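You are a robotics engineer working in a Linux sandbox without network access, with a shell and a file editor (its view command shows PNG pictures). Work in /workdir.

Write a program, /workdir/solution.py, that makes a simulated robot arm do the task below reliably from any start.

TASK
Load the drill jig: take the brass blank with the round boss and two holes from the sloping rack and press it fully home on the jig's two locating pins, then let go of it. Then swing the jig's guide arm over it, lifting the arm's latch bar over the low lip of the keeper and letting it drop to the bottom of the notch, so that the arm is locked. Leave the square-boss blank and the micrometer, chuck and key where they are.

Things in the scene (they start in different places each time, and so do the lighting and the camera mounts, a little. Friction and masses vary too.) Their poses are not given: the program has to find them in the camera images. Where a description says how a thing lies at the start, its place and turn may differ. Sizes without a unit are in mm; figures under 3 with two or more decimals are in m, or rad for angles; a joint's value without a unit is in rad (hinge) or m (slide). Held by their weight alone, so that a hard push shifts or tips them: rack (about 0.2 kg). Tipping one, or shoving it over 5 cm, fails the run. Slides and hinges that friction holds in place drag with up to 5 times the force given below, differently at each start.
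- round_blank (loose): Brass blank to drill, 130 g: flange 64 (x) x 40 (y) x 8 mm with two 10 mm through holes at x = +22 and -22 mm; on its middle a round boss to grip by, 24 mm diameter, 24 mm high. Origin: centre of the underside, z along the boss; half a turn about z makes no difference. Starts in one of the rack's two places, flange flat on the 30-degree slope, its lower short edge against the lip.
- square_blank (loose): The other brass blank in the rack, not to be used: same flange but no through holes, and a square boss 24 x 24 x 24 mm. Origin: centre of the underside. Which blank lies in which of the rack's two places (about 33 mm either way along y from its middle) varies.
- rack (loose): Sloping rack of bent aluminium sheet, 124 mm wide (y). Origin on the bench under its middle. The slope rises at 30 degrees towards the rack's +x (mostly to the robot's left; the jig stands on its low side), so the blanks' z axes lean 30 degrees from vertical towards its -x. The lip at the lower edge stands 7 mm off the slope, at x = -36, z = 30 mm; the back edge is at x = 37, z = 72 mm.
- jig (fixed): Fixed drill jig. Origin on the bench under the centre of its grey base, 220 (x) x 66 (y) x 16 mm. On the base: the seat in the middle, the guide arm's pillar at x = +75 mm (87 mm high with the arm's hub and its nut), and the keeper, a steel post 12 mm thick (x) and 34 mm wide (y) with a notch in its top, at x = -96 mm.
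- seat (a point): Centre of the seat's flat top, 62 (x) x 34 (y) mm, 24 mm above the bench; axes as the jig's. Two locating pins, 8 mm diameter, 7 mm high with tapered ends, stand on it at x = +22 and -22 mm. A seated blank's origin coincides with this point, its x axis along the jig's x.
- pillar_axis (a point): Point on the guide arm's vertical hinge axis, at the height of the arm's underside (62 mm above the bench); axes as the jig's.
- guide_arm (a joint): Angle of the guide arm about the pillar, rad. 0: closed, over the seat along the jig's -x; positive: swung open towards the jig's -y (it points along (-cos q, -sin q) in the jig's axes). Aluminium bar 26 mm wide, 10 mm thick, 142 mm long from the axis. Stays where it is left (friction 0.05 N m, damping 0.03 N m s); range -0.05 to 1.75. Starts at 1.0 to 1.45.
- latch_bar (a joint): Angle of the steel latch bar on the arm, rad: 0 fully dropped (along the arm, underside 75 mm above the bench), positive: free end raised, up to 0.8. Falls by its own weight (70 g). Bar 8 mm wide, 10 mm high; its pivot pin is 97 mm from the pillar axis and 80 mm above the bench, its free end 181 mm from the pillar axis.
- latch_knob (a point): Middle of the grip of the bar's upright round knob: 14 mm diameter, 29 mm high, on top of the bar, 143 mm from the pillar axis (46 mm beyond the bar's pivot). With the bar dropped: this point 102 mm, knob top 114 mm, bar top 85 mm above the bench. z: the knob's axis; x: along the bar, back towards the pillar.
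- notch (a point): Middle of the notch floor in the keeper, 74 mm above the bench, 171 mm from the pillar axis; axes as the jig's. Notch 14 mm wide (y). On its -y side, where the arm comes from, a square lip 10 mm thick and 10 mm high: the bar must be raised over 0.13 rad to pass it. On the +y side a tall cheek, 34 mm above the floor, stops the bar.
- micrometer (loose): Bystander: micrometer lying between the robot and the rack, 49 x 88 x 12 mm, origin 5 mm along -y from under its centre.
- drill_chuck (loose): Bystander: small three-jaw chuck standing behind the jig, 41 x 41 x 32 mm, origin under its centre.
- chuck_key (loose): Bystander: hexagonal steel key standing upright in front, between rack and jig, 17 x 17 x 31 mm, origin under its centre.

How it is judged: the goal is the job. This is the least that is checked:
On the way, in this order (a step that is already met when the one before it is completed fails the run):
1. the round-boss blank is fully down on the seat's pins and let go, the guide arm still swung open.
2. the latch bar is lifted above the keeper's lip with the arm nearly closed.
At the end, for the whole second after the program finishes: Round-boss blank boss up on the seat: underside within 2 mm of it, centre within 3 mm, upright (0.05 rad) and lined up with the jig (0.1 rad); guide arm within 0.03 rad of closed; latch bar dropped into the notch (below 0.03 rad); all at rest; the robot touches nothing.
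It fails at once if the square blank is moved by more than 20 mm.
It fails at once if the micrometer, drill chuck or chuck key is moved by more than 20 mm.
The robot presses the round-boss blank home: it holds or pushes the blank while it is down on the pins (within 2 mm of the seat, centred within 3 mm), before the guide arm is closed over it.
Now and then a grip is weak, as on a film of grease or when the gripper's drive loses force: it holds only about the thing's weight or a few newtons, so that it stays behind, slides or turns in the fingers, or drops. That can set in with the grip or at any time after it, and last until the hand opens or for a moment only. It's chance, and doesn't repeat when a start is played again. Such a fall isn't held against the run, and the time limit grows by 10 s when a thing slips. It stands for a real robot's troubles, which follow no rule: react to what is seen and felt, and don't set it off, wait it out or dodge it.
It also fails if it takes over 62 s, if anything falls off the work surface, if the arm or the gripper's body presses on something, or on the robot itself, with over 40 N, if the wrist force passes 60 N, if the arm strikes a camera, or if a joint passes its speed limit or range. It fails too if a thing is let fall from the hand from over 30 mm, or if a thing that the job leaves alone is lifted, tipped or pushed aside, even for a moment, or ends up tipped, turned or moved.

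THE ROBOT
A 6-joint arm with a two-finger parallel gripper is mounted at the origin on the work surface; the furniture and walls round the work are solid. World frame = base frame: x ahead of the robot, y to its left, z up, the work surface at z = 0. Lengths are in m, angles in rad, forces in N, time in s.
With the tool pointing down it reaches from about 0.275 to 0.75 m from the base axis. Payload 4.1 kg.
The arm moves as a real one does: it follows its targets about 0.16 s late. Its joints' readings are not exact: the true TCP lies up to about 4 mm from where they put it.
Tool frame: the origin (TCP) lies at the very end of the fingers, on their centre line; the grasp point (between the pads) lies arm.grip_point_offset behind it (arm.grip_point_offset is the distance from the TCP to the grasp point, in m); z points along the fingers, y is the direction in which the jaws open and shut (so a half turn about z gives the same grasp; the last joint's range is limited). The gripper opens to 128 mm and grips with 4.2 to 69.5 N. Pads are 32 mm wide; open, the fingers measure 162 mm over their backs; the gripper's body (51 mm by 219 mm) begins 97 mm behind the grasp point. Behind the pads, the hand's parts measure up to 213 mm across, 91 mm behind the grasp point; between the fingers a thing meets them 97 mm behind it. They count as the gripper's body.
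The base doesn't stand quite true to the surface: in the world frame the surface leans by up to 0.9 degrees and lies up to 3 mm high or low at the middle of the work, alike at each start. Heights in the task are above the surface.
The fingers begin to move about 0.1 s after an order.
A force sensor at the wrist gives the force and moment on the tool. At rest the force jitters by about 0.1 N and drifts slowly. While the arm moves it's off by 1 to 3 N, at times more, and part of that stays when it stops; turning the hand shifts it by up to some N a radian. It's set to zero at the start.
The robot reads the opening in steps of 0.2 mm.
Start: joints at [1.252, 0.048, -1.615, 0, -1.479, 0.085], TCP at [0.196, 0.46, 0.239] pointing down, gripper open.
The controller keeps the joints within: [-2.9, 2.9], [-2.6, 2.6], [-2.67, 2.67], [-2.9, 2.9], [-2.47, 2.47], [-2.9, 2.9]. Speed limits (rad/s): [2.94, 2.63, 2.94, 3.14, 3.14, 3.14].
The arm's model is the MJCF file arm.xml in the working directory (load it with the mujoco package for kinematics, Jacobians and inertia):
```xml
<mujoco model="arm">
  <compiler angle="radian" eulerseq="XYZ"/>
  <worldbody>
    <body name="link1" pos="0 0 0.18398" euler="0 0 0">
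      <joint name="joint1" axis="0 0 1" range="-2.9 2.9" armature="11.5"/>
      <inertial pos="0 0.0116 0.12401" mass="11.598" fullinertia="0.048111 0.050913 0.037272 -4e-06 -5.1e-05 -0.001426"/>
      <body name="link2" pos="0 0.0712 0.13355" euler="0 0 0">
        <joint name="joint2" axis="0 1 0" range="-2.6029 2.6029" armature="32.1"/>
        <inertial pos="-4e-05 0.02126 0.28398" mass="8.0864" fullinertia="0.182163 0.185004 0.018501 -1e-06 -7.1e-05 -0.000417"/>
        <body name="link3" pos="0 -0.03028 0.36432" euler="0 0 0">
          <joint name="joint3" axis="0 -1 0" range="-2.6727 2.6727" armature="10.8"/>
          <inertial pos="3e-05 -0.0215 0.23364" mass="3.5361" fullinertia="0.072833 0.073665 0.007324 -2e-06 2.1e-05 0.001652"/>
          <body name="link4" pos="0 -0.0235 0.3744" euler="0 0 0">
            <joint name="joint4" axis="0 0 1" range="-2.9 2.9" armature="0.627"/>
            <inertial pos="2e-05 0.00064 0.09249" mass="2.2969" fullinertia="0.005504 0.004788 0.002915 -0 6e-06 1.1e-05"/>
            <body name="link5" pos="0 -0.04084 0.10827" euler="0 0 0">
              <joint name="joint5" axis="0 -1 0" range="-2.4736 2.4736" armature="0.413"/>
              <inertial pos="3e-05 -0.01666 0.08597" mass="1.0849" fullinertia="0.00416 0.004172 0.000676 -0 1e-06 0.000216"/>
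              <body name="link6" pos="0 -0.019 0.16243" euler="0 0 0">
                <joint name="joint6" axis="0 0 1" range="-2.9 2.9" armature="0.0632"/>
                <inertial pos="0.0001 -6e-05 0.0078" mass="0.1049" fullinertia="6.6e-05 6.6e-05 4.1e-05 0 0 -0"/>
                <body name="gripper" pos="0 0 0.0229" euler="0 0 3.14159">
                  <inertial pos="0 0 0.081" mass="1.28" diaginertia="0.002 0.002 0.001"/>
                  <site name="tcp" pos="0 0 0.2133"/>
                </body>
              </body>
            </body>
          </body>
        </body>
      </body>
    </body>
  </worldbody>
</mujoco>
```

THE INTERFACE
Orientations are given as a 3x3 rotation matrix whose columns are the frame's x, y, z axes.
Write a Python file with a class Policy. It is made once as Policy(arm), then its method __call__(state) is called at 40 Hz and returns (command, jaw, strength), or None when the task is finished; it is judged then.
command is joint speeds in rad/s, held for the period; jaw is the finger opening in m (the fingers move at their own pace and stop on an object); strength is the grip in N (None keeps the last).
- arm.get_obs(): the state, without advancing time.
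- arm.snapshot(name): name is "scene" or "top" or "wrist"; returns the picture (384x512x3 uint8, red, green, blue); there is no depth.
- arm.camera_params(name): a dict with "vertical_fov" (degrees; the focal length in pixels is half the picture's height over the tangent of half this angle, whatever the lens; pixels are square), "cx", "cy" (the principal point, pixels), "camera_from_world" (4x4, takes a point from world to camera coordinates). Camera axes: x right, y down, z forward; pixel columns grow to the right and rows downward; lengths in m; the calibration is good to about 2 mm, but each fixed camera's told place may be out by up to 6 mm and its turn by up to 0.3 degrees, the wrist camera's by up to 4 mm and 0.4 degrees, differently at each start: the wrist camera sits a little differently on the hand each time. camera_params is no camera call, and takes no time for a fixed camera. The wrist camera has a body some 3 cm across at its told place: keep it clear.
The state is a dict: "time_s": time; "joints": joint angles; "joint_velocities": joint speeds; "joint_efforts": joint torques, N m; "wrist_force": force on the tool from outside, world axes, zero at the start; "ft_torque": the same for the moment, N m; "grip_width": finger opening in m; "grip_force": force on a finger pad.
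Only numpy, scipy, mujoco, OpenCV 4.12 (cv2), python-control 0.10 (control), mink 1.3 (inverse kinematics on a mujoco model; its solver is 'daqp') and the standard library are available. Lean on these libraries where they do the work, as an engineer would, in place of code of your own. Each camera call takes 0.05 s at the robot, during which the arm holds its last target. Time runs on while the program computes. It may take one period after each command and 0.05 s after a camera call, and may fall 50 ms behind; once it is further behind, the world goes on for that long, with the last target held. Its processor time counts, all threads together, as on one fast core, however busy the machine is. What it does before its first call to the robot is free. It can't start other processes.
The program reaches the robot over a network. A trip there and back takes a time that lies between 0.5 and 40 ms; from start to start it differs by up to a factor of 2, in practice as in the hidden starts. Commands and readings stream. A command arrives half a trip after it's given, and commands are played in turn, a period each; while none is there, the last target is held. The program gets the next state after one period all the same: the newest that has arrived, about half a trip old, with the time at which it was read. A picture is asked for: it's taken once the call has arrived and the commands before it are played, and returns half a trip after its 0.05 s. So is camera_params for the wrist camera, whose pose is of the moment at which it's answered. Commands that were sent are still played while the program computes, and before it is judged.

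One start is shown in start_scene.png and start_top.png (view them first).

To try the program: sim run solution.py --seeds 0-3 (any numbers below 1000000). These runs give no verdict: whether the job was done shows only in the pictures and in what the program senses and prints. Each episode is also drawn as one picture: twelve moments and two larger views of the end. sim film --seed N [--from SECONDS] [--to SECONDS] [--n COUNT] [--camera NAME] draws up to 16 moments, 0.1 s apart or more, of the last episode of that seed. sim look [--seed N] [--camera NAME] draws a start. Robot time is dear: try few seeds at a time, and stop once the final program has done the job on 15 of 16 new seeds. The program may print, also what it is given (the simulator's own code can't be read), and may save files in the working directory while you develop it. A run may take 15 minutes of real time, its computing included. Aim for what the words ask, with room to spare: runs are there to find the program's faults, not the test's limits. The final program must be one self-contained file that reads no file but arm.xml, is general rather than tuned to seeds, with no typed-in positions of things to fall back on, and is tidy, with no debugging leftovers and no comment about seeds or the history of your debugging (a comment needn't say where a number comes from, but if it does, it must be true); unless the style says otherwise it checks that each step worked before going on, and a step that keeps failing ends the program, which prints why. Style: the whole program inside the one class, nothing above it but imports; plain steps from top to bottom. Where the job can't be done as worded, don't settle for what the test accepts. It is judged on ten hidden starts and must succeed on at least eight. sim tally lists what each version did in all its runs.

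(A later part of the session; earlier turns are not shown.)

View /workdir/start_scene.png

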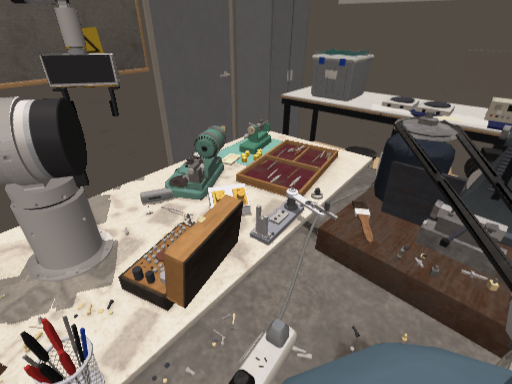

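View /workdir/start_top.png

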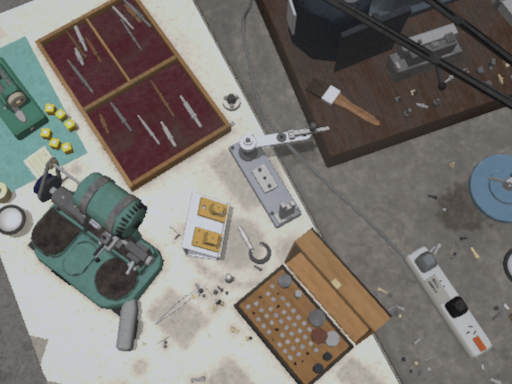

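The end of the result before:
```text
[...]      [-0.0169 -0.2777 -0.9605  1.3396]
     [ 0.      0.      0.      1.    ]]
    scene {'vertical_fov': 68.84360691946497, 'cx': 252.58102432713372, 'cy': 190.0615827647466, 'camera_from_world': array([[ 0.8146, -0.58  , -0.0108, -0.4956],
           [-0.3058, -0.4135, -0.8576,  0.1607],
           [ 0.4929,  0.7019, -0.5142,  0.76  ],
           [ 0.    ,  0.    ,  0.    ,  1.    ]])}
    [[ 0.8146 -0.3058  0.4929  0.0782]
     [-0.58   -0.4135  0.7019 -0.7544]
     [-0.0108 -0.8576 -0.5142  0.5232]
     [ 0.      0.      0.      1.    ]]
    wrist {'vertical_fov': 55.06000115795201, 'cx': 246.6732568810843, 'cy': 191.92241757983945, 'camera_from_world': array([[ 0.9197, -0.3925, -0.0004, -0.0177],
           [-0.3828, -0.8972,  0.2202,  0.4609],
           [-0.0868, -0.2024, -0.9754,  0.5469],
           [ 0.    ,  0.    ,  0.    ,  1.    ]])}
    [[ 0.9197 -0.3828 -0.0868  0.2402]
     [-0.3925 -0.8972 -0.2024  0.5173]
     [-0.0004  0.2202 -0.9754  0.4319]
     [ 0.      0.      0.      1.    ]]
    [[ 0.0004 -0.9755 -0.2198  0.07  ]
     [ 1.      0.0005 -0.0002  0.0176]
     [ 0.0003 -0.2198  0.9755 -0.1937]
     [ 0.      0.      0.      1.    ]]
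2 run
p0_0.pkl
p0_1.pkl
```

```bash
cd /workdir; cat > rect.py <<'E'
import cv2,numpy as np,pickle
def rect(img,p,z,x0,x1,y0,y1,res):
    f=192/np.tan(np.radians(p['vertical_fov'])/2)
    X,Y=np.meshgrid(np.arange(x1,x0,-res),np.arange(y1,y0,-res),indexing='ij')
    P=np.stack([X,Y,X*0+z,X*0+1],-1)@p['camera_from_world'].T
    return cv2.remap(img,(f*P[...,0]/P[...,2]+p['cx']).astype('f4'),(f*P[...,1]/P[...,2]+p['cy']).astype('f4'),cv2.INTER_CUBIC)
if __name__=='__main__':
  o=[]
  for i in range(2):
    img,p=pickle.load(open(f'd/p0_{i}.pkl','rb'))['top']
    r=rect(img,p,0.02,0.1,0.85,-0.5,0.3,0.001)[...,::-1].copy()
    for x in np.arange(0.1,0.85,0.1):
        cv2.line(r,(0,int((0.85-x)*1000)),(800,int((0.85-x)*1000)),(255,0,0)); cv2.putText(r,f'{x:.1f}',(0,int((0.85-x)*1000)),0,.5,(0,0,255))
    for y in np.arange(-0.5,0.3,0.1):
        cv2.line(r,(int((0.3-y)*1000),0),(int((0.3-y)*1000),800),(255,0,0)); cv2.putText(r,f'{y:.1f}',(int((0.3-y)*1000),15),0,.5,(0,0,255))
    o.append(r)
  cv2.imwrite('m.png',np.hstack(o))
E
python rect.py
```

View /workdir/m.png

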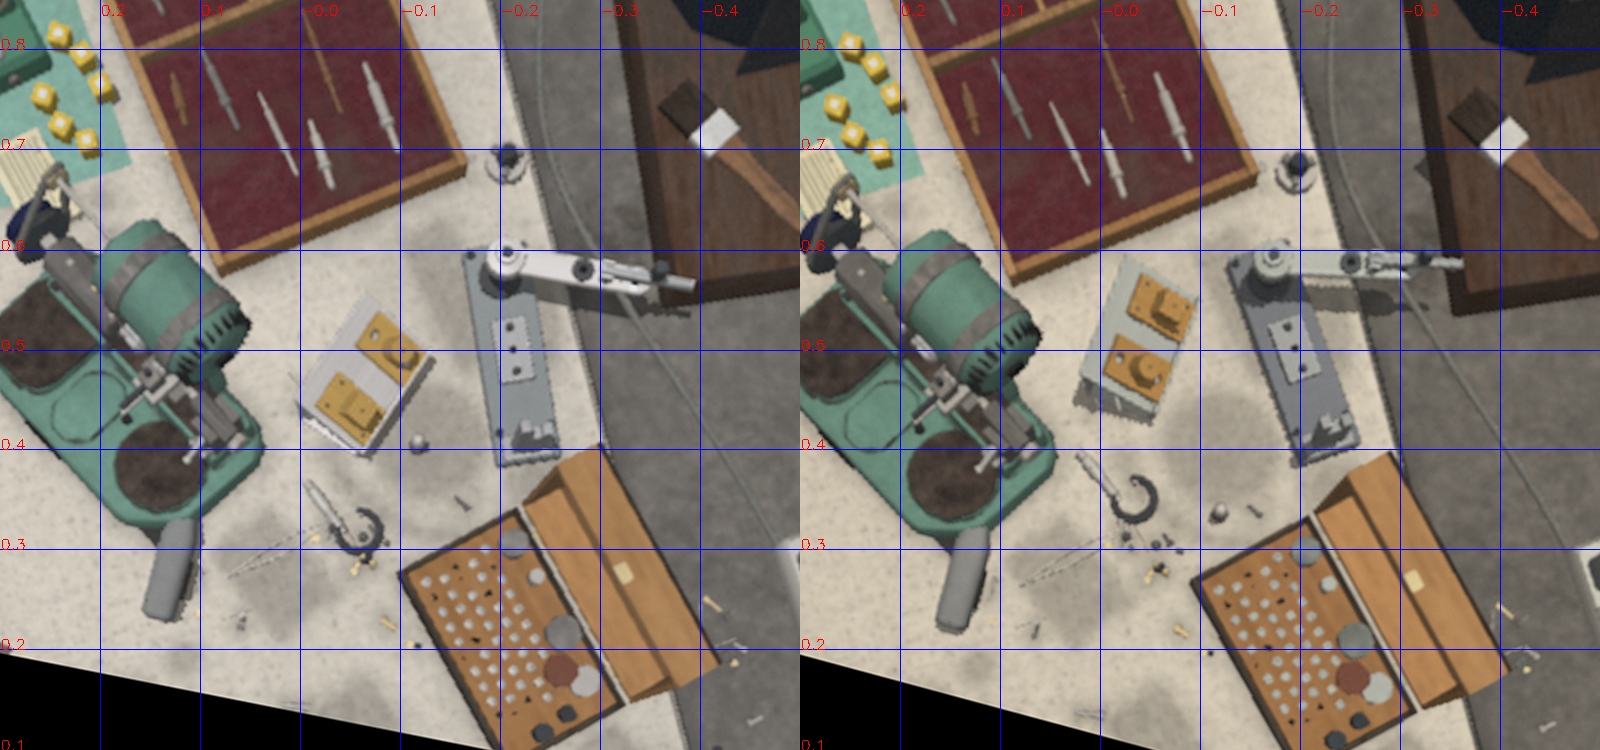

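```bash
cd /workdir; cat > probe1.py <<'E'
import numpy as np, pickle, mujoco, time, os, mink
from scipy.spatial.transform import Rotation as Ro, Slerp
class Policy:
    DT=0.025
    def __init__(s, arm):
        s.arm=arm
        np.set_printoptions(precision=4,suppress=True)
        s.m=mujoco.MjModel.from_xml_path('arm.xml'); s.cfg=mink.Configuration(s.m)
        s.task=mink.FrameTask('tcp','site',1.0,0.3)
        s.gen=s.run(); s.jaw=0.128; s.out=[]; s.log=[]
    def __call__(s,st):
        s.st=st; s.log.append((st,getattr(s,'q',None)))
        return next(s.gen,None)
    def fk(s,q):
        s.cfg.update(q); return s.cfg.get_transform_frame_to_world('tcp','site').as_matrix()
    def step(s,T):
        s.cfg.update(s.q); s.task.set_target(mink.SE3.from_matrix(T))
        for _ in range(2): s.cfg.integrate_inplace(mink.solve_ik(s.cfg,[s.task],1.0,'daqp',1e-6),1.0)
        v=(s.cfg.q-s.q)/s.DT; v/=max(1,abs(v).max()/2); s.q=s.q+v*s.DT
        return v,s.jaw,20
    def move(s,p,yaw,dur,tilt=0):
        T0=s.fk(s.q); R=(Ro.from_euler('z',yaw,degrees=True)*Ro.from_euler('y',-tilt,degrees=True)*Ro.from_euler('x',np.pi))
        sl=Slerp([0,1],Ro.concatenate([Ro.from_matrix(T0[:3,:3]),R])); n=int(dur/s.DT)
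        for i in range(1,n+1):
            u=i/n; u=u**3*(10-15*u+6*u*u); T=np.eye(4); T[:3,:3]=sl(min(u,1)).as_matrix(); T[:3,3]=T0[:3,3]*(1-u)+u*np.array(p)
            yield s.step(T)
    def wait(s,t):
        for _ in range(int(t/s.DT)): yield np.zeros(6),s.jaw,20
    def snap(s,c='wrist'):
        yield from s.wait(0.5)
        im=s.arm.snapshot(c); p=s.arm.camera_params(c)
        T=s.fk(s.st['joints'])
        s.out.append(dict(c=c,im=im,p=p,T=T,st=s.st))
        print(s.st['time_s'],s.st['joints'],s.st['joints']-s.q,s.st['wrist_force'],(np.linalg.inv(T)@np.linalg.inv(p['camera_from_world']))[:3,3])
    def run(s):
        s.q=s.st['joints'].copy()
        yield from s.snap('top'); yield from s.snap('scene')
        yield from s.move([0.25,0.4,0.32],60,1)
        yield from s.move([0.47,-0.05,0.30],60,2); yield from s.snap()
        yield from s.move([0.47,-0.09,0.17],60,1.5,30); yield from s.snap()
        yield from s.move([0.49,-0.07,0.125],60,1.,30); yield from s.snap()
        s.jaw=0.045; yield from s.wait(0.7); yield from s.snap()
        s.jaw=0.128
        yield from s.move([0.47,-0.2,0.2],15,1.5); yield from s.snap()
        yield from s.move([0.47,-0.2,0.14],15,1.); yield from s.snap()
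        yield from s.move([0.52,-0.27,0.16],90,1.5); yield from s.snap()
        yield from s.move([0.52,-0.2,0.2],-80,2.5); yield from s.snap()
        s.jaw=0.024; yield from s.wait(1); yield from s.snap()
        s.jaw=0.0; yield from s.wait(.5); yield from s.snap()
        pickle.dump((s.out,s.log),open(f'd/p1_{len([f for f in os.listdir("d") if f.startswith("p1")])}.pkl','wb'))
E
sim run probe1.py --seeds 0-1; python -c "
import cv2,numpy as np,pickle
for k in range(2):
  o,l=pickle.load(open(f'd/p1_{k}.pkl','rb'))
  im=[x['im'][...,::-1] for x in o]
  cv2.imwrite(f'm{k}.png',np.vstack([np.hstack(im[3*i:3*i+3]) for i in range(4)]))"
```

View /workdir/m0.png

View /workdir/m1.png

```text
seed 0: ran (22.35 s)
  peaks (forces smoothed over 0.04 s; joint_speed as a share of its limit): {'wrist_N': 0.99, 'joint_speed': 0.63}
  printed:
    0.5 [ 1.2519  0.0486 -1.6145  0.0001 -1.4789  0.0849] [ 0.  0.  0. -0. -0.  0.] [-0.004  -0.0579  0.006 ] [-0.5366  0.1249 -1.1056]
    1.0583 [ 1.2519  0.0486 -1.6145  0.0001 -1.4789  0.0849] [ 0.  0.  0. -0.  0.  0.] [-0.0746 -0.059  -0.0805] [-1.1863  0.3607 -0.2816]
    4.625 [-0.0151 -0.0334 -1.568  -0.0002 -1.606  -1.0633] [ 0.001  -0.0015 -0.0005 -0.0002 -0.     -0.    ] [-0.0881 -0.0557 -0.1995] [ 0.0699  0.0179 -0.1934]
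    6.7 [-0.5416 -0.0055 -1.8624  0.5404 -1.3313 -1.7335] [ 0.0005 -0.0019 -0.0001 -0.0001  0.0001 -0.    ] [0.0543 0.1038 0.5317] [ 0.0699  0.0177 -0.1935]
    8.275 [-0.484   0.0627 -1.8926  0.5609 -1.2197 -1.7376] [-0.0003 -0.0007  0.0001 -0.0001  0.      0.    ] [0.0979 0.0399 0.4367] [ 0.0701  0.0176 -0.1936]
    9.525 [-0.4837  0.063  -1.8927  0.5609 -1.2197 -1.7376] [ 0.     -0.0004 -0.     -0.0001  0.      0.    ] [ 0.0521 -0.0962  0.4925] [ 0.07    0.0176 -0.1937]
    11.6 [-0.3194  0.0901 -1.6498  0.0001 -1.4005 -0.581 ] [-0.0002 -0.0014 -0.0005  0.0001  0.0002 -0.    ] [ 0.4316 -0.2637 -0.1504] [ 0.0701  0.0177 -0.1938]
    13.175 [-0.3191  0.1294 -1.7353 -0.0001 -1.2762 -0.581 ] [ 0.     -0.0004  0.0003 -0.0001  0.      0.    ] [ 0.6431 -0.3659  0.1029] [ 0.07    0.0176 -0.1936]
    15.25 [-0.4063  0.3158 -1.4746 -0.0001 -1.351  -1.9772] [ 0.0002 -0.0004 -0.0004 -0.0001  0.0002  0.0001] [-0.5051  0.1445  0.1451] [ 0.07    0.0177 -0.1938]
    18.325 [-0.291   0.2171 -1.5083 -0.0001 -1.4155  1.1053] [-0.0001 -0.0005  0.0001 -0.0001  0.     -0.    ] [ 0.3218 -1.8322 -0.0096] [ 0.07    0.0176 -0.1937]
    19.9 [-0.291   0.2171 -1.5084 -0.0001 -1.4155  1.1053] [ 0.     -0.0005  0.     -0.0001  0.      0.    ] [ 0.1885 -1.7665  0.0004] [ 0.07    0.0176 -0.1937]
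    20.975 [-0.291   0.2171 -1.5084 -0.0001 -1.4155  1.1053] [-0.     -0.0005  0.     -0.0001  0.      0.    ] [ 0.3427 -1.8068 -0.0065] [ 0.07    0.0176 -0.1937]
seed 1: ran (22.33 s)
  peaks (forces smoothed over 0.04 s; joint_speed as a share of its limit): {'wrist_N': 0.99, 'joint_speed': 0.63}
  printed:
    0.5 [ 1.2519  0.0486 -1.6145  0.0001 -1.4789  0.0849] [-0.  0.  0. -0. -0. -0.] [ 0.0842 -0.0145  0.1206] [-0.5465  0.1288 -1.101 ]
    1.0583 [ 1.2519  0.0486 -1.6145  0.0001 -1.4789  0.0849] [-0. -0.  0.  0. -0. -0.] [ 0.0416 -0.0654 -0.0093] [-1.163   0.3684 -0.2844]
    4.6167 [-0.0151 -0.0334 -1.568  -0.0001 -1.606  -1.0633] [ 0.001  -0.0015 -0.0005 -0.0001 -0.0001 -0.    ] [-0.1154  0.0674 -0.0294] [ 0.0699  0.0178 -0.1935]
    6.6917 [-0.5416 -0.0055 -1.8624  0.5404 -1.3313 -1.7335] [ 0.0005 -0.002  -0.     -0.0001  0.0001 -0.    ] [-0.0784 -0.0147  0.0349] [ 0.0699  0.0177 -0.1935]
    8.2667 [-0.4841  0.0627 -1.8926  0.5609 -1.2197 -1.7376] [-0.0003 -0.0007  0.0001 -0.0001  0.      0.    ] [-0.1189 -0.2035 -0.1464] [ 0.07    0.0176 -0.1936]
    9.5083 [-0.4837  0.063  -1.8927  0.5609 -1.2197 -1.7376] [-0.     -0.0004 -0.     -0.0001  0.      0.    ] [-0.1501 -0.2389 -0.0109] [ 0.07    0.0176 -0.1937]
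    11.5833 [-0.3194  0.0901 -1.6498  0.0001 -1.4005 -0.581 ] [-0.0002 -0.0014 -0.0005  0.0001  0.0002 -0.    ] [-0.1763 -0.0006  0.0012] [ 0.0701  0.0177 -0.1938]
    13.1583 [-0.3192  0.1293 -1.7353 -0.0001 -1.2762 -0.581 ] [ 0.     -0.0004  0.0004 -0.0001  0.     -0.    ] [-0.6663 -0.0314  0.1105] [ 0.07    0.0176 -0.1936]
    15.2333 [-0.4063  0.3158 -1.4746 -0.0001 -1.351  -1.9772] [ 0.0002 -0.0004 -0.0004 -0.0001  0.0002  0.0001] [ 0.0214  0.3751 -0.0119] [ 0.07    0.0177 -0.1938]
    18.3083 [-0.2911  0.2171 -1.5083 -0.0001 -1.4155  1.1053] [-0.0001 -0.0005  0.0001 -0.0001  0.     -0.    ] [-0.8506  0.5453  0.0601] [ 0.07    0.0176 -0.1937]
    19.8833 [-0.291   0.2171 -1.5084 -0.0001 -1.4155  1.1053] [-0.     -0.0005  0.     -0.0001  0.     -0.    ] [-0.8855  0.6146  0.0753] [ 0.07    0.0176 -0.1937]
    20.9583 [-0.291   0.2171 -1.5084 -0.0001 -1.4155  1.1053] [-0.     -0.0005  0.     -0.0001  0.     -0.    ] [-0.9457  0.5944  0.0126] [ 0.07    0.0176 -0.1937]
seed 0 drawn, picture: /workdir/pics/film_4_0.png
seed 1 drawn, picture: /workdir/pics/film_4_1.png
2 run
```

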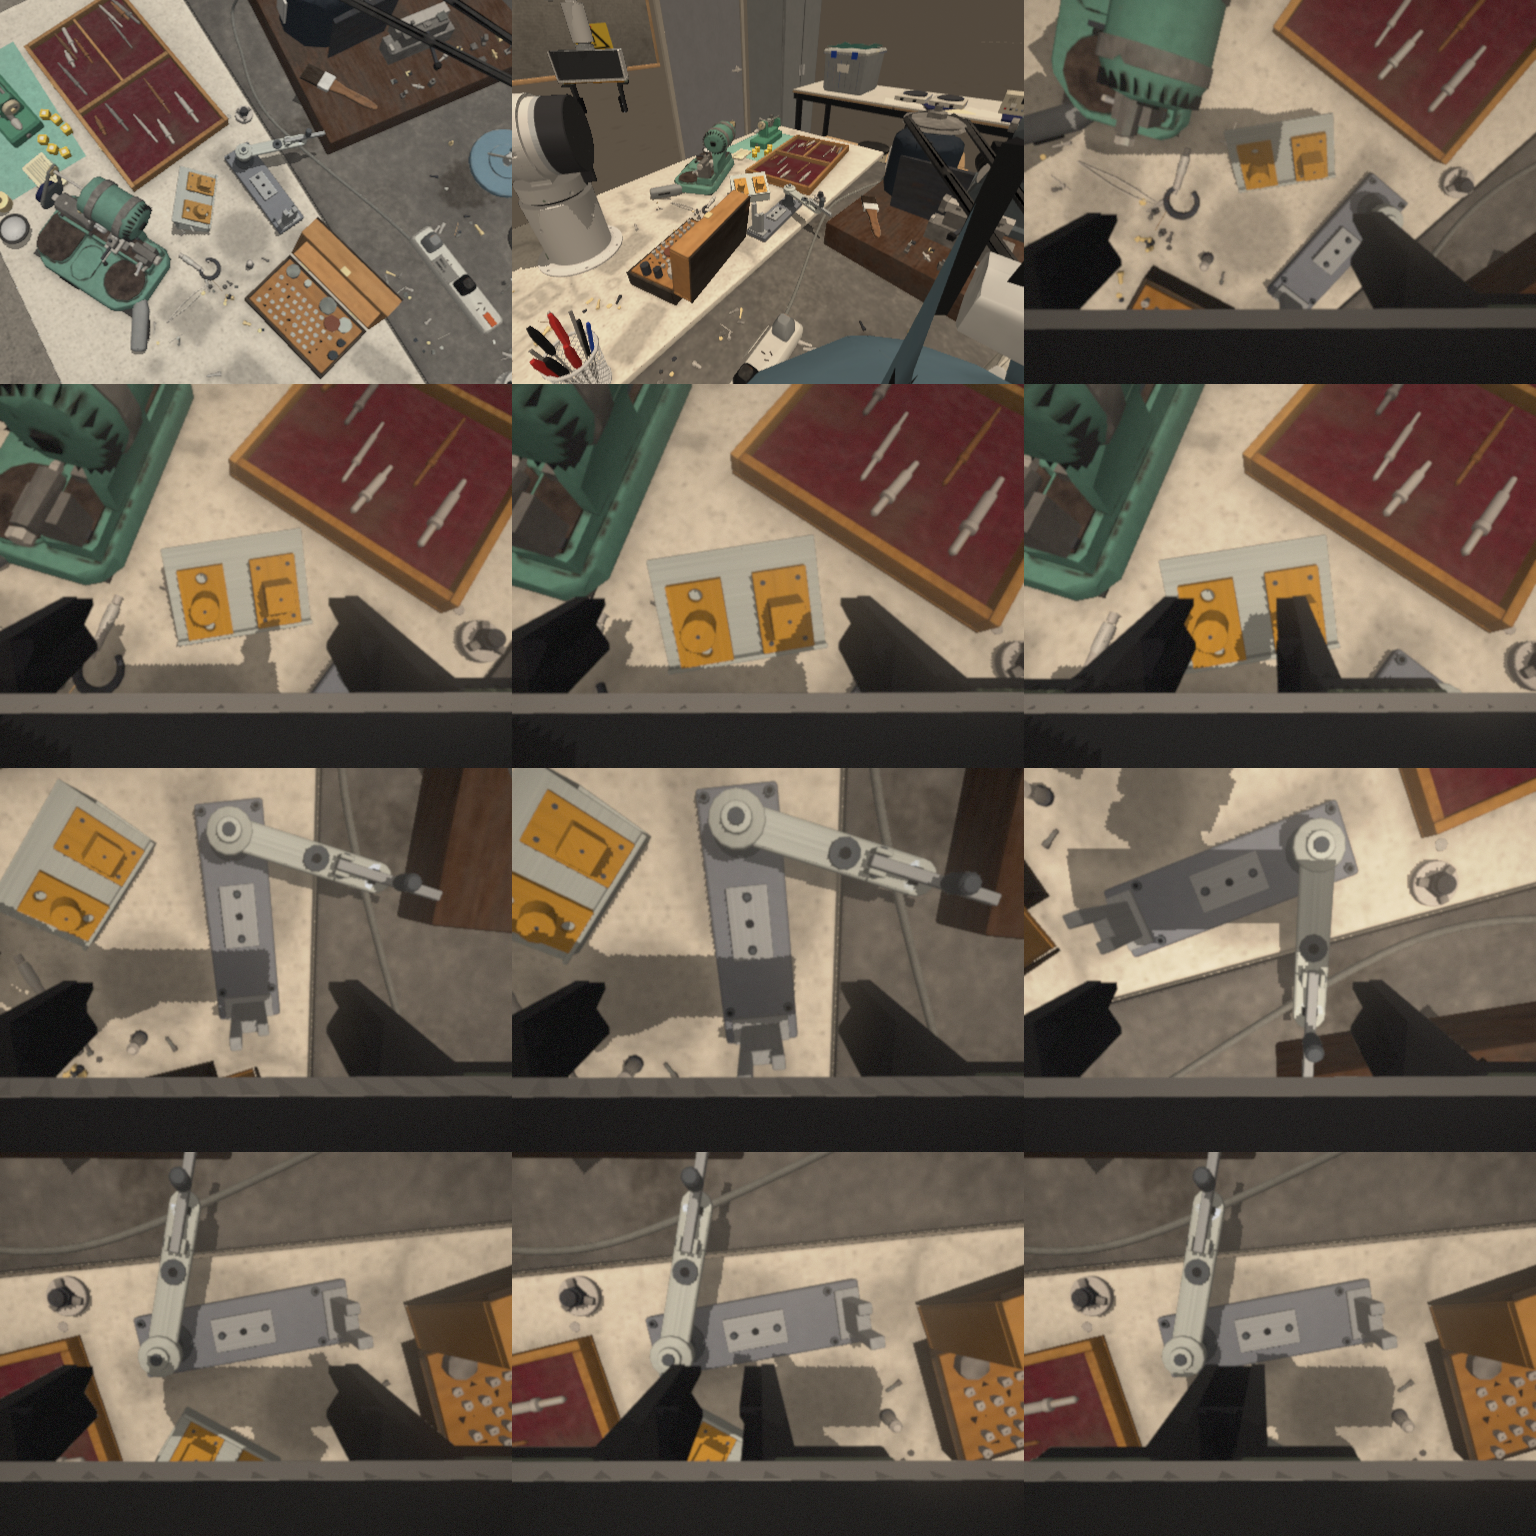

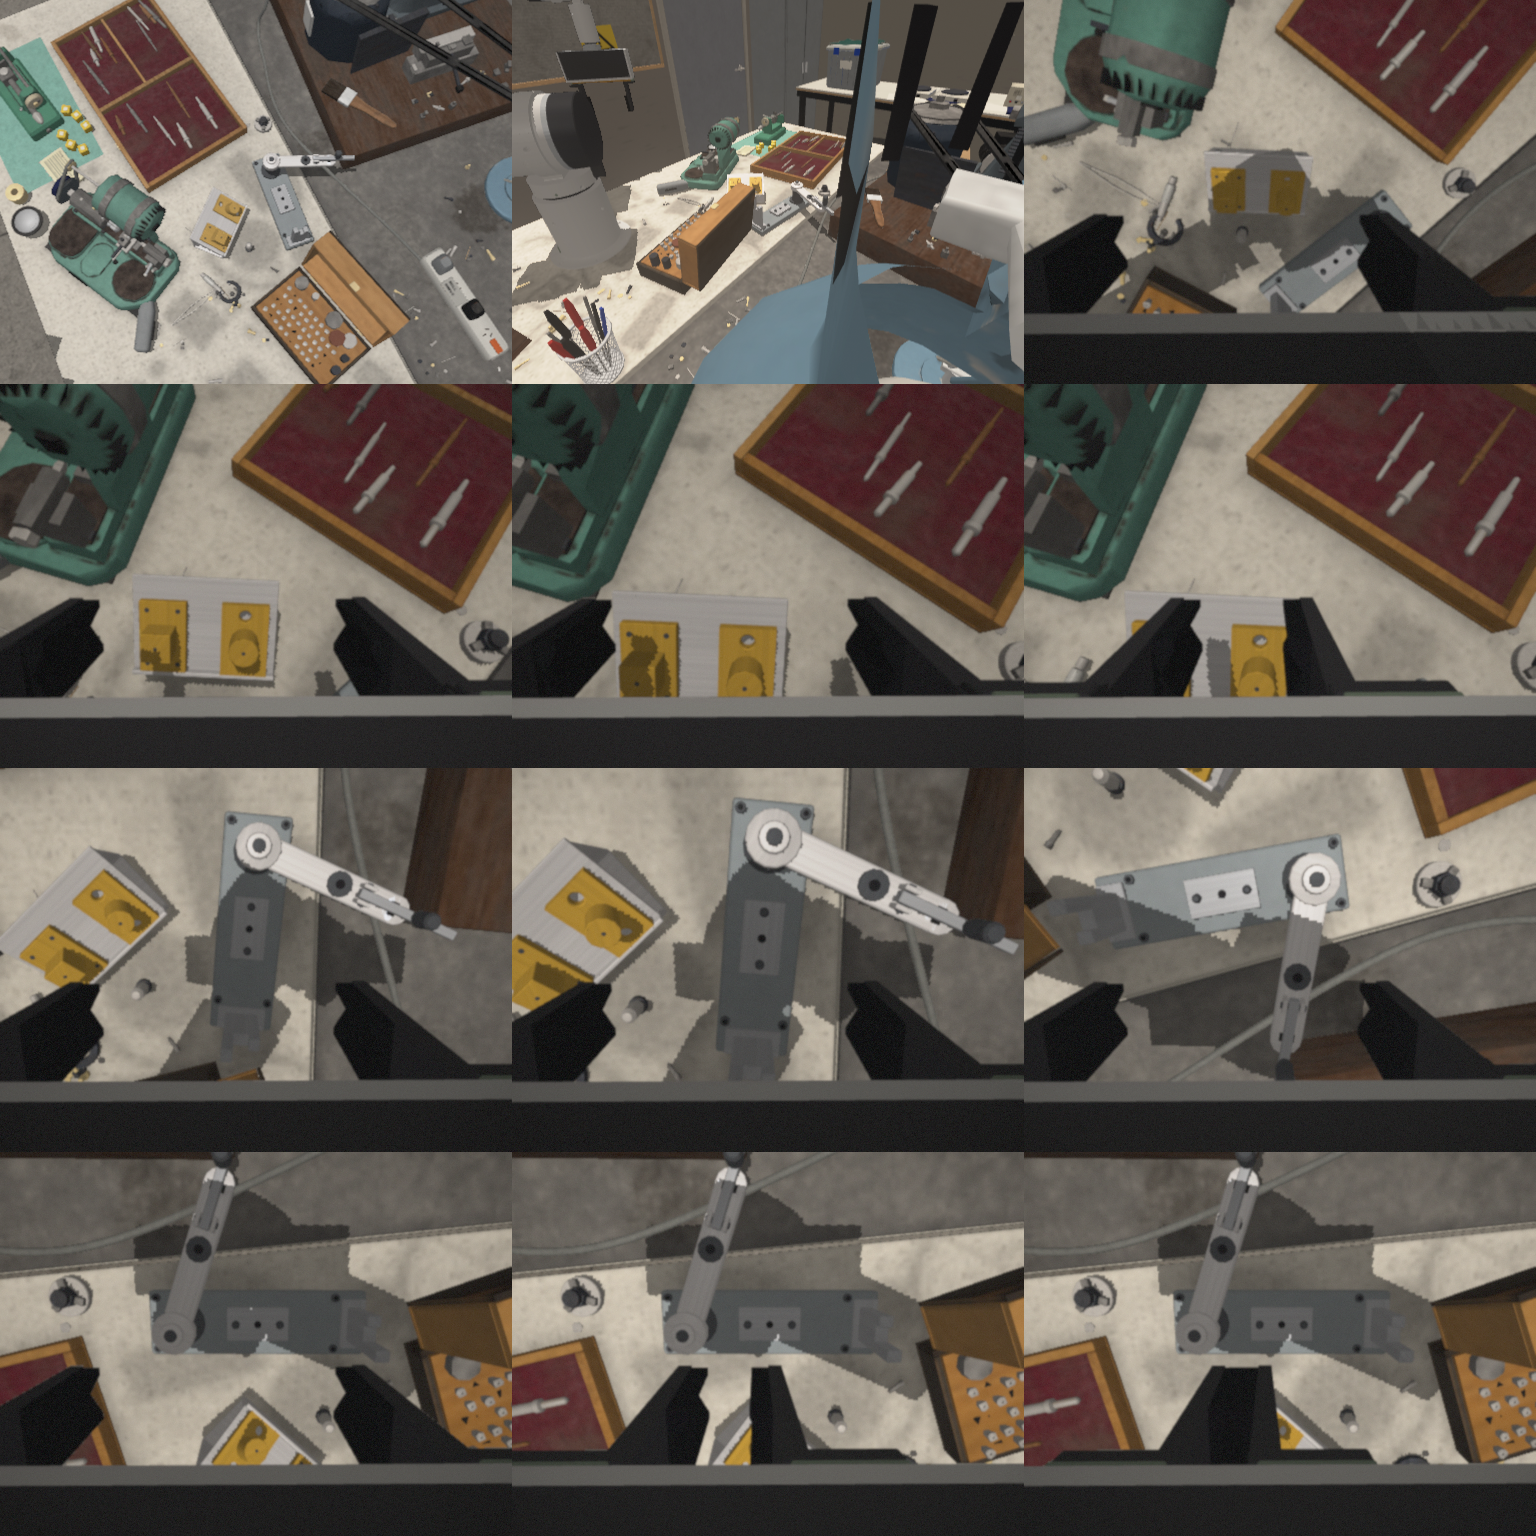

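```bash
cd /workdir; python -c "
import cv2,numpy as np,pickle
o=pickle.load(open(f'd/p1_0.pkl','rb'))[0];o1=pickle.load(open(f'd/p1_1.pkl','rb'))[0]
z=lambda im,x,y,w,h,k:cv2.resize(im[y:y+h,x:x+w,::-1],None,fx=k,fy=k,interpolation=cv2.INTER_CUBIC)
g=lambda im:(255*(im/255.)**0.5).astype('u1')
cv2.imwrite('m0.png',np.vstack([np.hstack([z(o[4]['im'],120,140,200,160,4),z(o1[3]['im'],110,160,200,160,4)]),np.hstack([z(g(o[5]['im']),120,170,200,160,4),z(g(o1[10]['im']),120,170,200,160,4)])]))
cv2.imwrite('m1.png',z(o[7]['im'],130,0,380,320,4))"
```

View /workdir/m0.png

View /workdir/m1.png

View /workdir/pics/film_4_0.png

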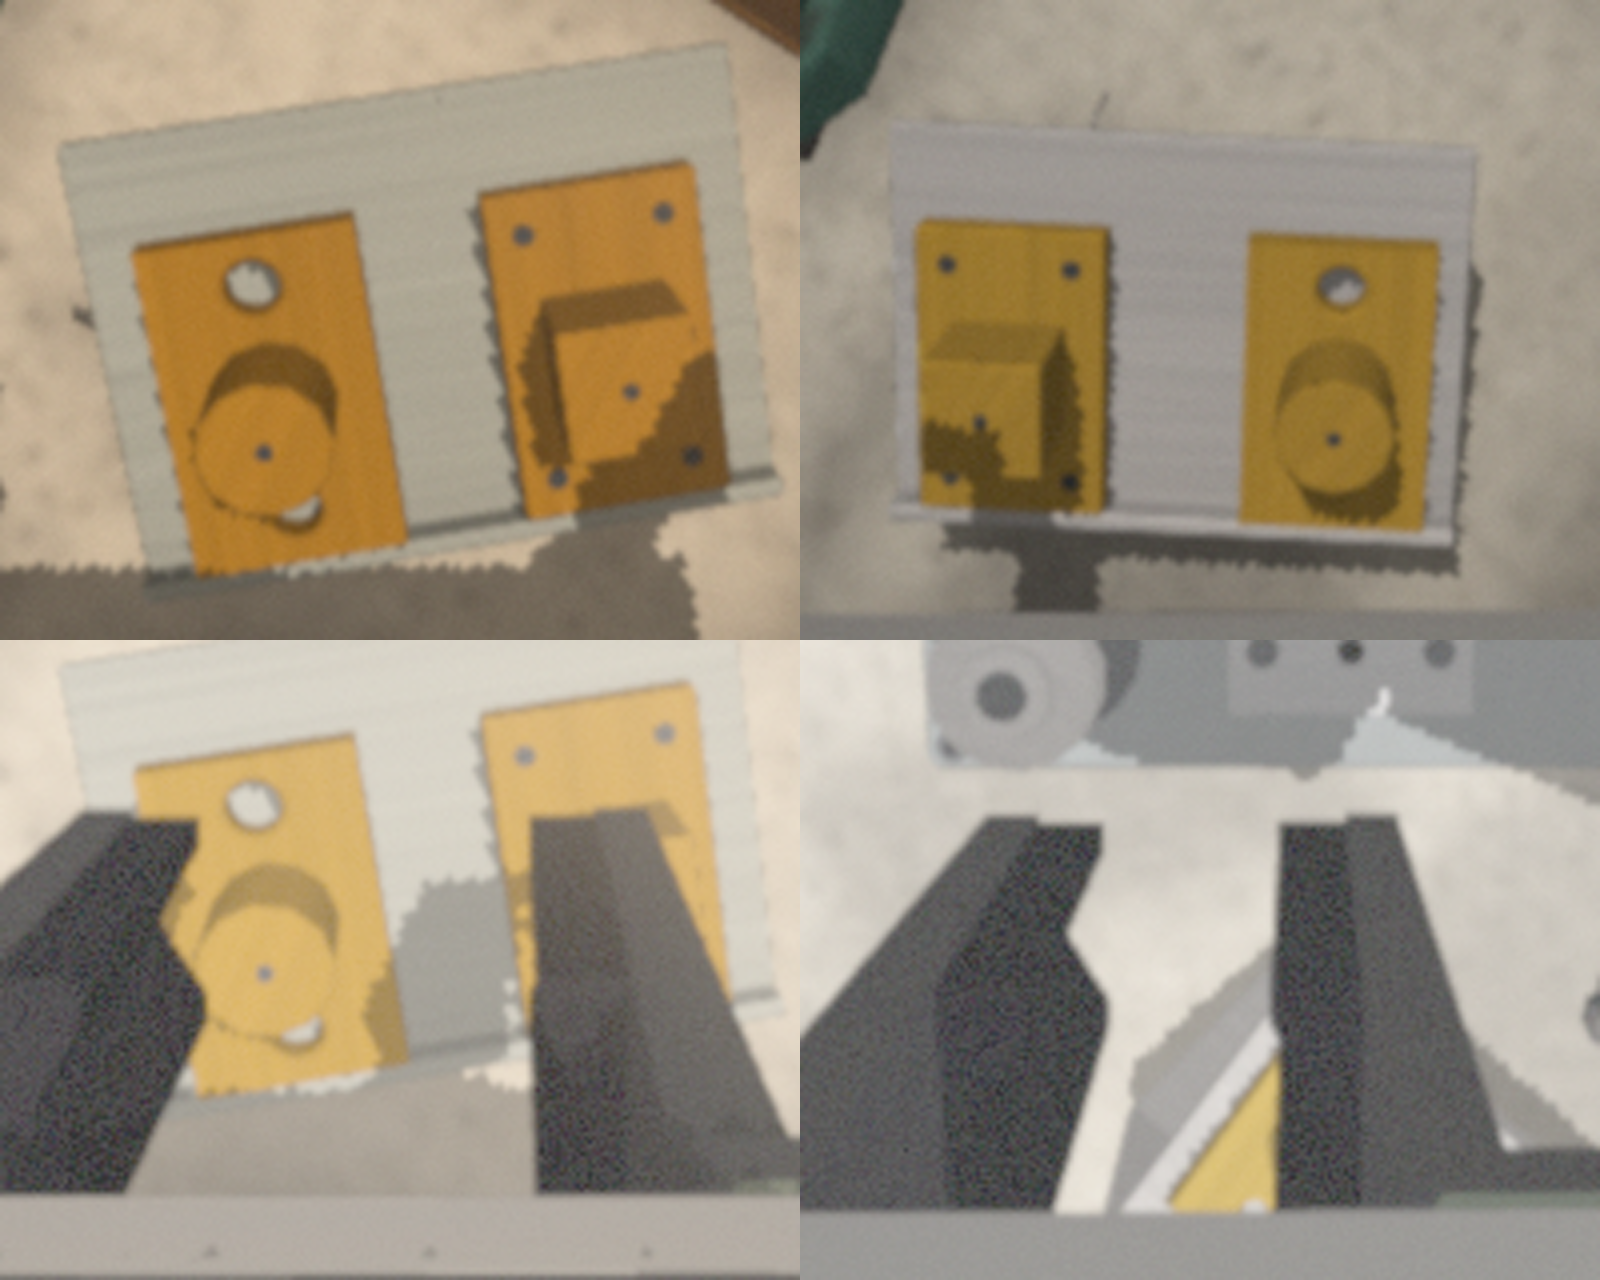

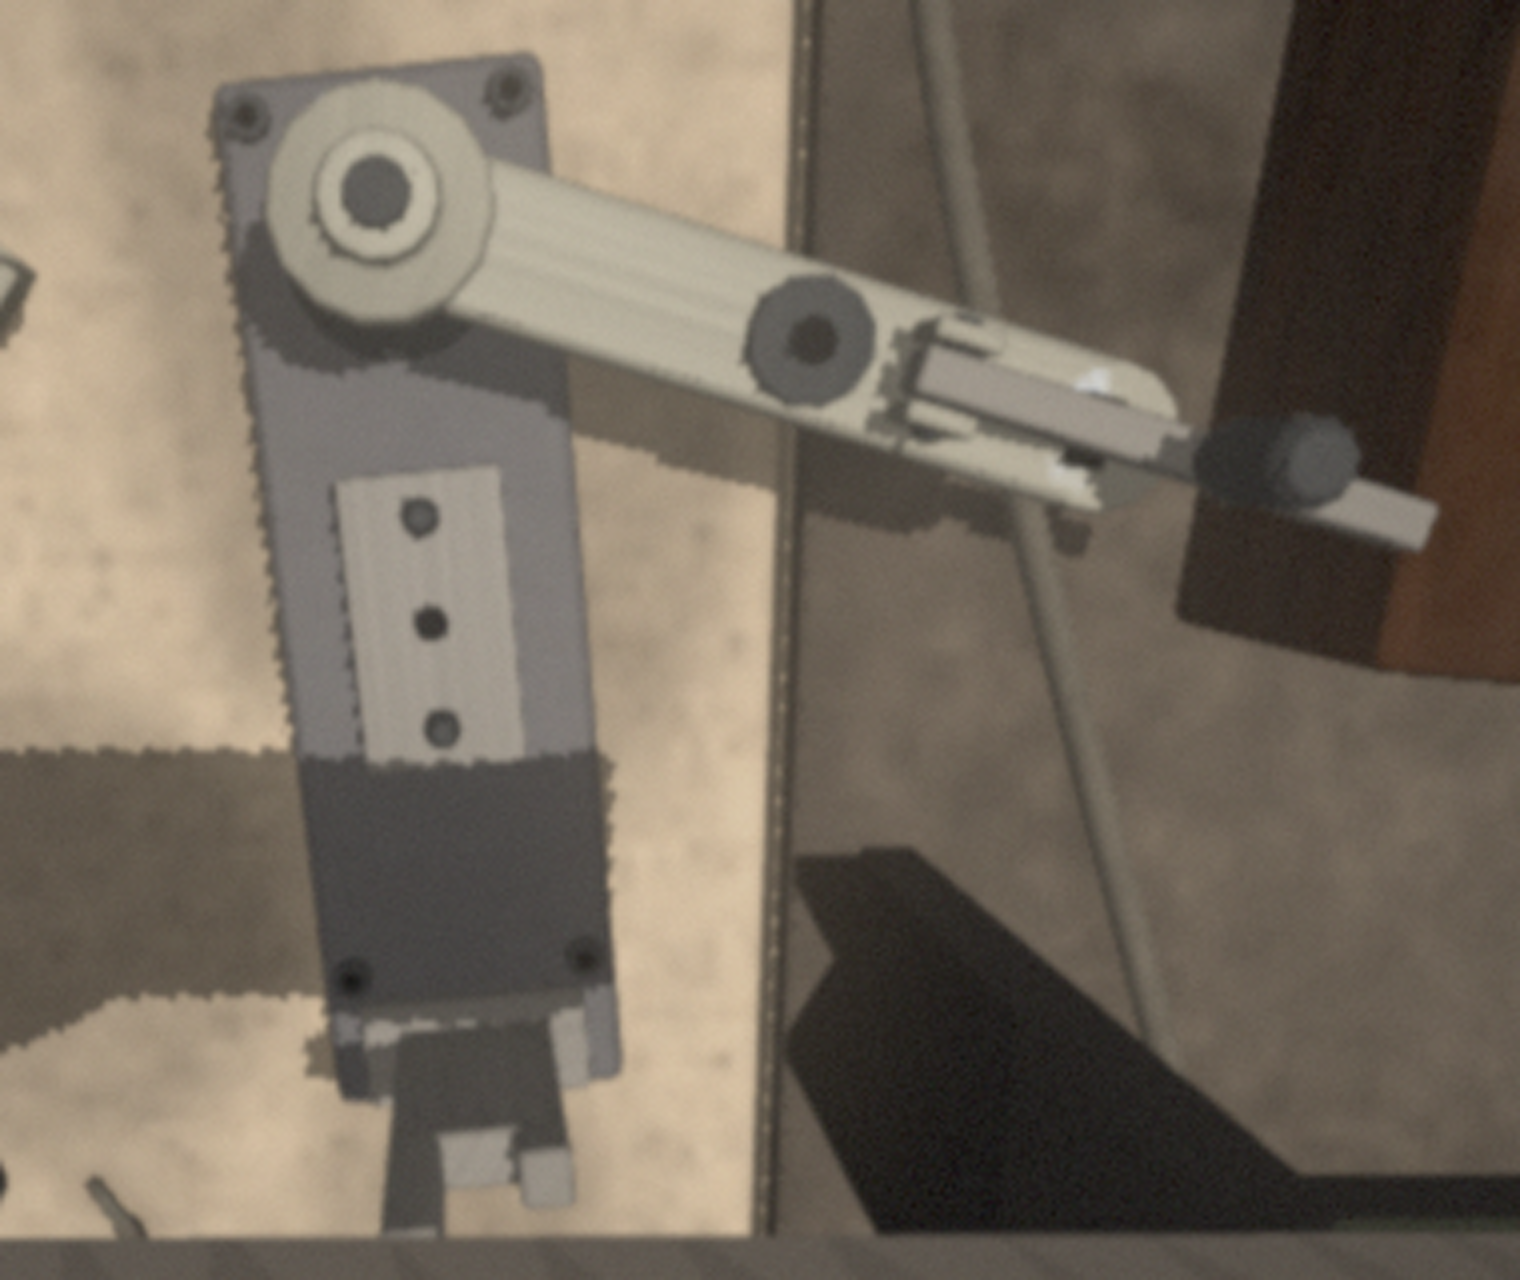

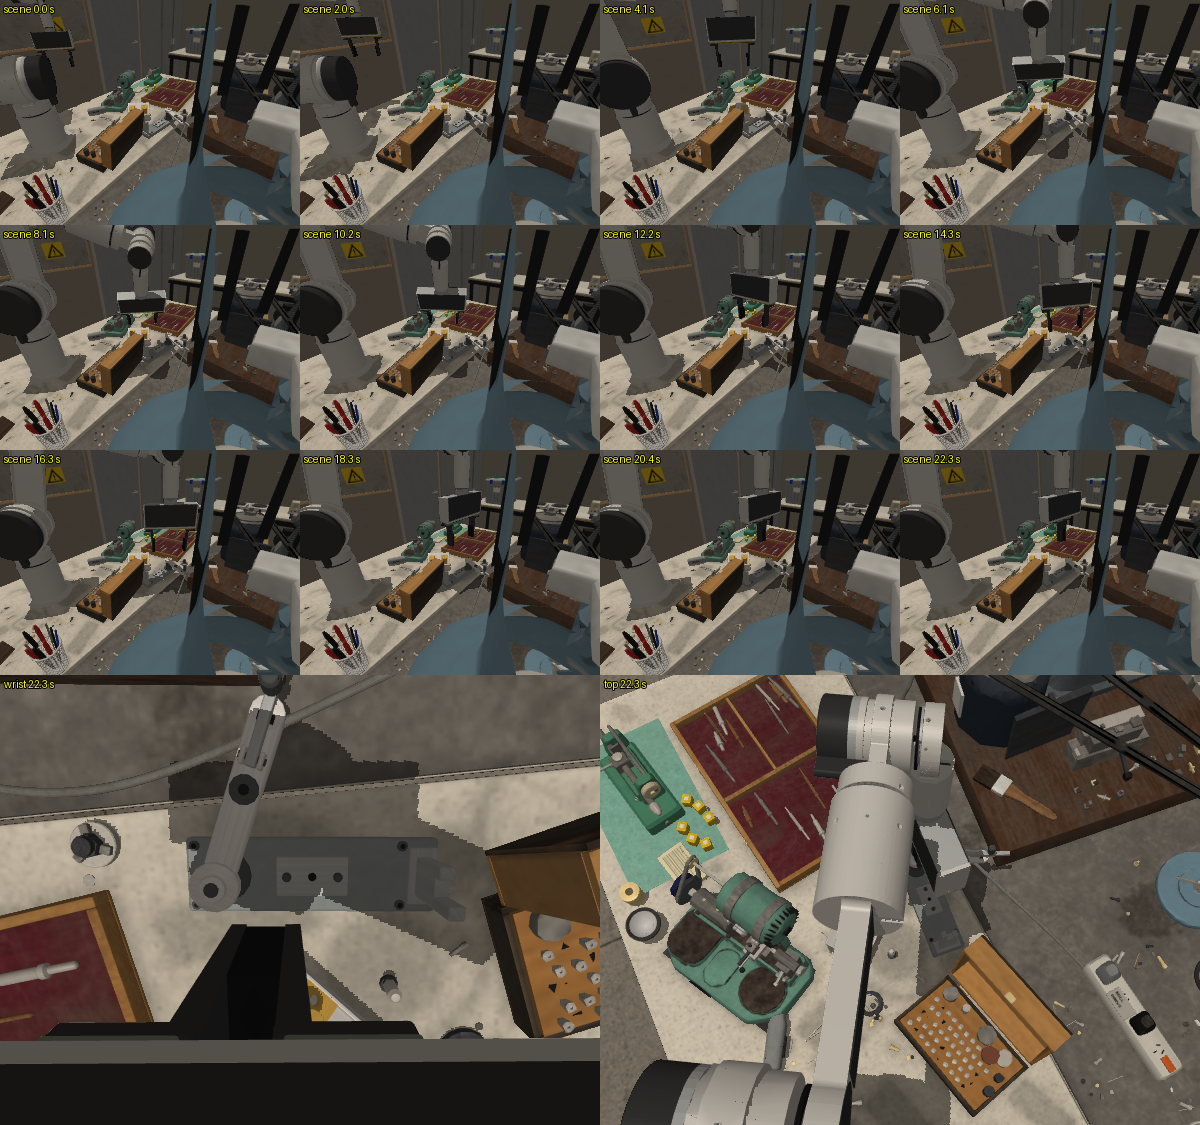

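```bash
cd /workdir; cat > tri.py <<'E'
import cv2,numpy as np,pickle
from scipy.optimize import least_squares
from scipy.spatial.transform import Rotation as Ro
np.set_printoptions(precision=2,suppress=True,linewidth=150)
def se3(x):
    T=np.eye(4);T[:3,:3]=Ro.from_rotvec(x[3:6]).as_matrix();T[:3,3]=x[:3];return T
def proj(p,C,P,k=0):
    f=192/np.tan(np.radians(p['vertical_fov'])/2); Q=P@C[:3,:3].T+C[:3,3]; n=Q[...,:2]/Q[...,2:]
    return f*n*(1+k*(n**2).sum(-1,keepdims=True))+[p['cx'],p['cy']]
names=['c','p+','p-','stud','bush','s1','s2','s3','s4','knob']
rad=[3.5,4,4,6,11,2.5,2.5,2.5,2.5,6.5]
def find(v,C,P,r,s):
    res=0.25e-3;n=int((1.6*r+s)/res);g=np.arange(-n,n+1)*res
    X,Y=np.meshgrid(g,g);uv=proj(v['p'],C,P+np.stack([X,Y,0*X],-1)).astype('f4')
    L=np.log(v['im'].astype('f4').mean(2)+4);pa=cv2.remap(L,uv[...,0],uv[...,1],cv2.INTER_LINEAR)
    m=int(min(1.6*r,r+.002)/res);d=np.hypot(*np.mgrid[-m:m+1,-m:m+1])*res
    t=cv2.GaussianBlur((d>r).astype('f4'),(0,0),2)
    R=cv2.matchTemplate(pa,t,cv2.TM_CCOEFF_NORMED,mask=(d<=m*res).astype('f4'));i,j=np.unravel_index(R.argmax(),R.shape)
    return uv[i+m,j+m],R.max()
clicks={0:{6:[(239,916),(237,894),(241,938),(229,828),(316,858),(203,812),(256,805),(222,1008),(271,1003),(413,883)],
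 7:[(749,923),(747,897),(752,950),(736,816),(845,853),(703,797),(769,790),(730,1013),(788,1008),(970,883)],
 8:[(1229,882),(1253,873),(1205,891),(1321,844),(1313,948),(1331,808),(1349,867),(1136,885),(1161,940),(1314,1053)],
 9:[(243,1331),(222,1334),(265,1328),(156,1360),(173,1272),None,(143,1322),(320,1346),(315,1291),(179,1175)]},
 1:{6:[(249,929),(251,907),(247,951),(259,845),(340,884),(232,819),(286,824),(217,999),(266,1003),(432,921)],
 7:[(762,938),(764,912),(760,964),(774,836),(874,885),(740,806),(805,812),(724,1021),(783,1026),(994,932)],
 8:[(1222,894),(1247,889),(1197,898),(1317,879),(1297,977),(1333,842),(1341,903),(1129,879),(1143,937),None],
 9:[(257,1324),(236,1324),(279,1324),(170,1335),(199,1249),None,(159,1298),None,(335,1298),None]}}
for k in (0,1):
    o=pickle.load(open(f'd/p1_{k}.pkl','rb'))[0]
    obs=[(i,j,np.array([c[0]%512,c[1]%384],float)) for i,l in clicks[k].items() for j,c in enumerate(l) if c]
    for it in range(3):
        def f(x,kk=None):
            return np.concatenate([proj(o[i]['p'],se3(x[:6])@o[i]['p']['camera_from_world'],x[7:].reshape(-1,3)[j],x[6])-u for i,j,u in obs]+[x[:3]/.003*.3,x[3:6]/.005*.3])
        x=least_squares(f,np.r_[np.zeros(7),np.tile([.5,-.2,.03],10)],loss='soft_l1',f_scale=.3).x
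        P=x[7:].reshape(-1,3)
        if it<2:
            new=[]
            for i,j,u in obs:
                C=se3(x[:6])@o[i]['p']['camera_from_world']
                uv,s=find(o[i],C,P[j],rad[j]/1e3,.002)
                if s>.6 or j==9:new.append((i,j,uv if s>.6 else u))
            obs=new
    print('cam',x[:3]*1e3,np.degrees(x[3:6]),'k',x[6],'rms',np.sqrt((f(x)**2).mean()),np.median(abs(f(x))),len(obs))
    ex=P[1]-P[2];ex[2]=0;ex/=np.linalg.norm(ex);R=np.array([ex,np.cross([0,0,1],ex),[0,0,1]]);print(P[0]*1e3,np.degrees(np.arctan2(ex[1],ex[0])))
    for n,p in zip(names,P):print(n,R@(p-P[0])*1e3+[0,0,24],np.linalg.norm((p-P[3])[:2])*1e3)
E
python tri.py
```

```text
cam [-2.11 -1.23 -0.25] [-0.23  0.02 -0.74] k 0.015674237449684394 rms 0.21036428472330213 0.08304890529312559 38
[ 504.33 -203.65   26.5 ] 19.9018347383169
c [ 0.  0. 24.] 74.51625938240285
p+ [22.02 -0.01 25.04] 52.49824417503142
p- [-22.2   -0.01  25.57] 96.7203851510898
stud [74.51 -0.69 91.04] 0.0
bush [ 46.77 -70.04  73.57] 74.68390049327786
s1 [100.77  25.1   28.67] 36.805746978763125
s2 [102.46 -26.09  19.85] 37.75919840114856
s3 [-78.32  26.09  20.4 ] 155.16090398992827
s4 [-78.47 -26.    20.14] 155.05726987806977
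knob [  20.62 -134.78  108.81] 144.51190594898193
cam [ 1.29 -0.62 -0.15] [-0.2  -0.05 -0.6 ] k 0.025798871125435278 rms 0.13029279774628436 0.06358604669535595 36
[ 494.67 -213.29   28.36] 9.3784365402526
c [ 0.  0. 24.] 74.90670325640058
p+ [22.11  0.01 26.07] 52.79937085160355
p- [-22.02   0.01  26.26] 96.92742088693302
stud [74.9  -0.63 87.78] 0.0
bush [ 51.04 -71.35  72.89] 74.64024333167792
s1 [100.27  25.39  29.59] 36.33900949630912
s2 [102.58 -26.51  15.91] 37.89055757957385
s3 [-79.    26.08  18.27] 156.2053031116424
s4 [-78.31 -25.99  19.62] 155.29361290342635
knob [  29.17 -137.11  107.54] 143.93957940690757
```

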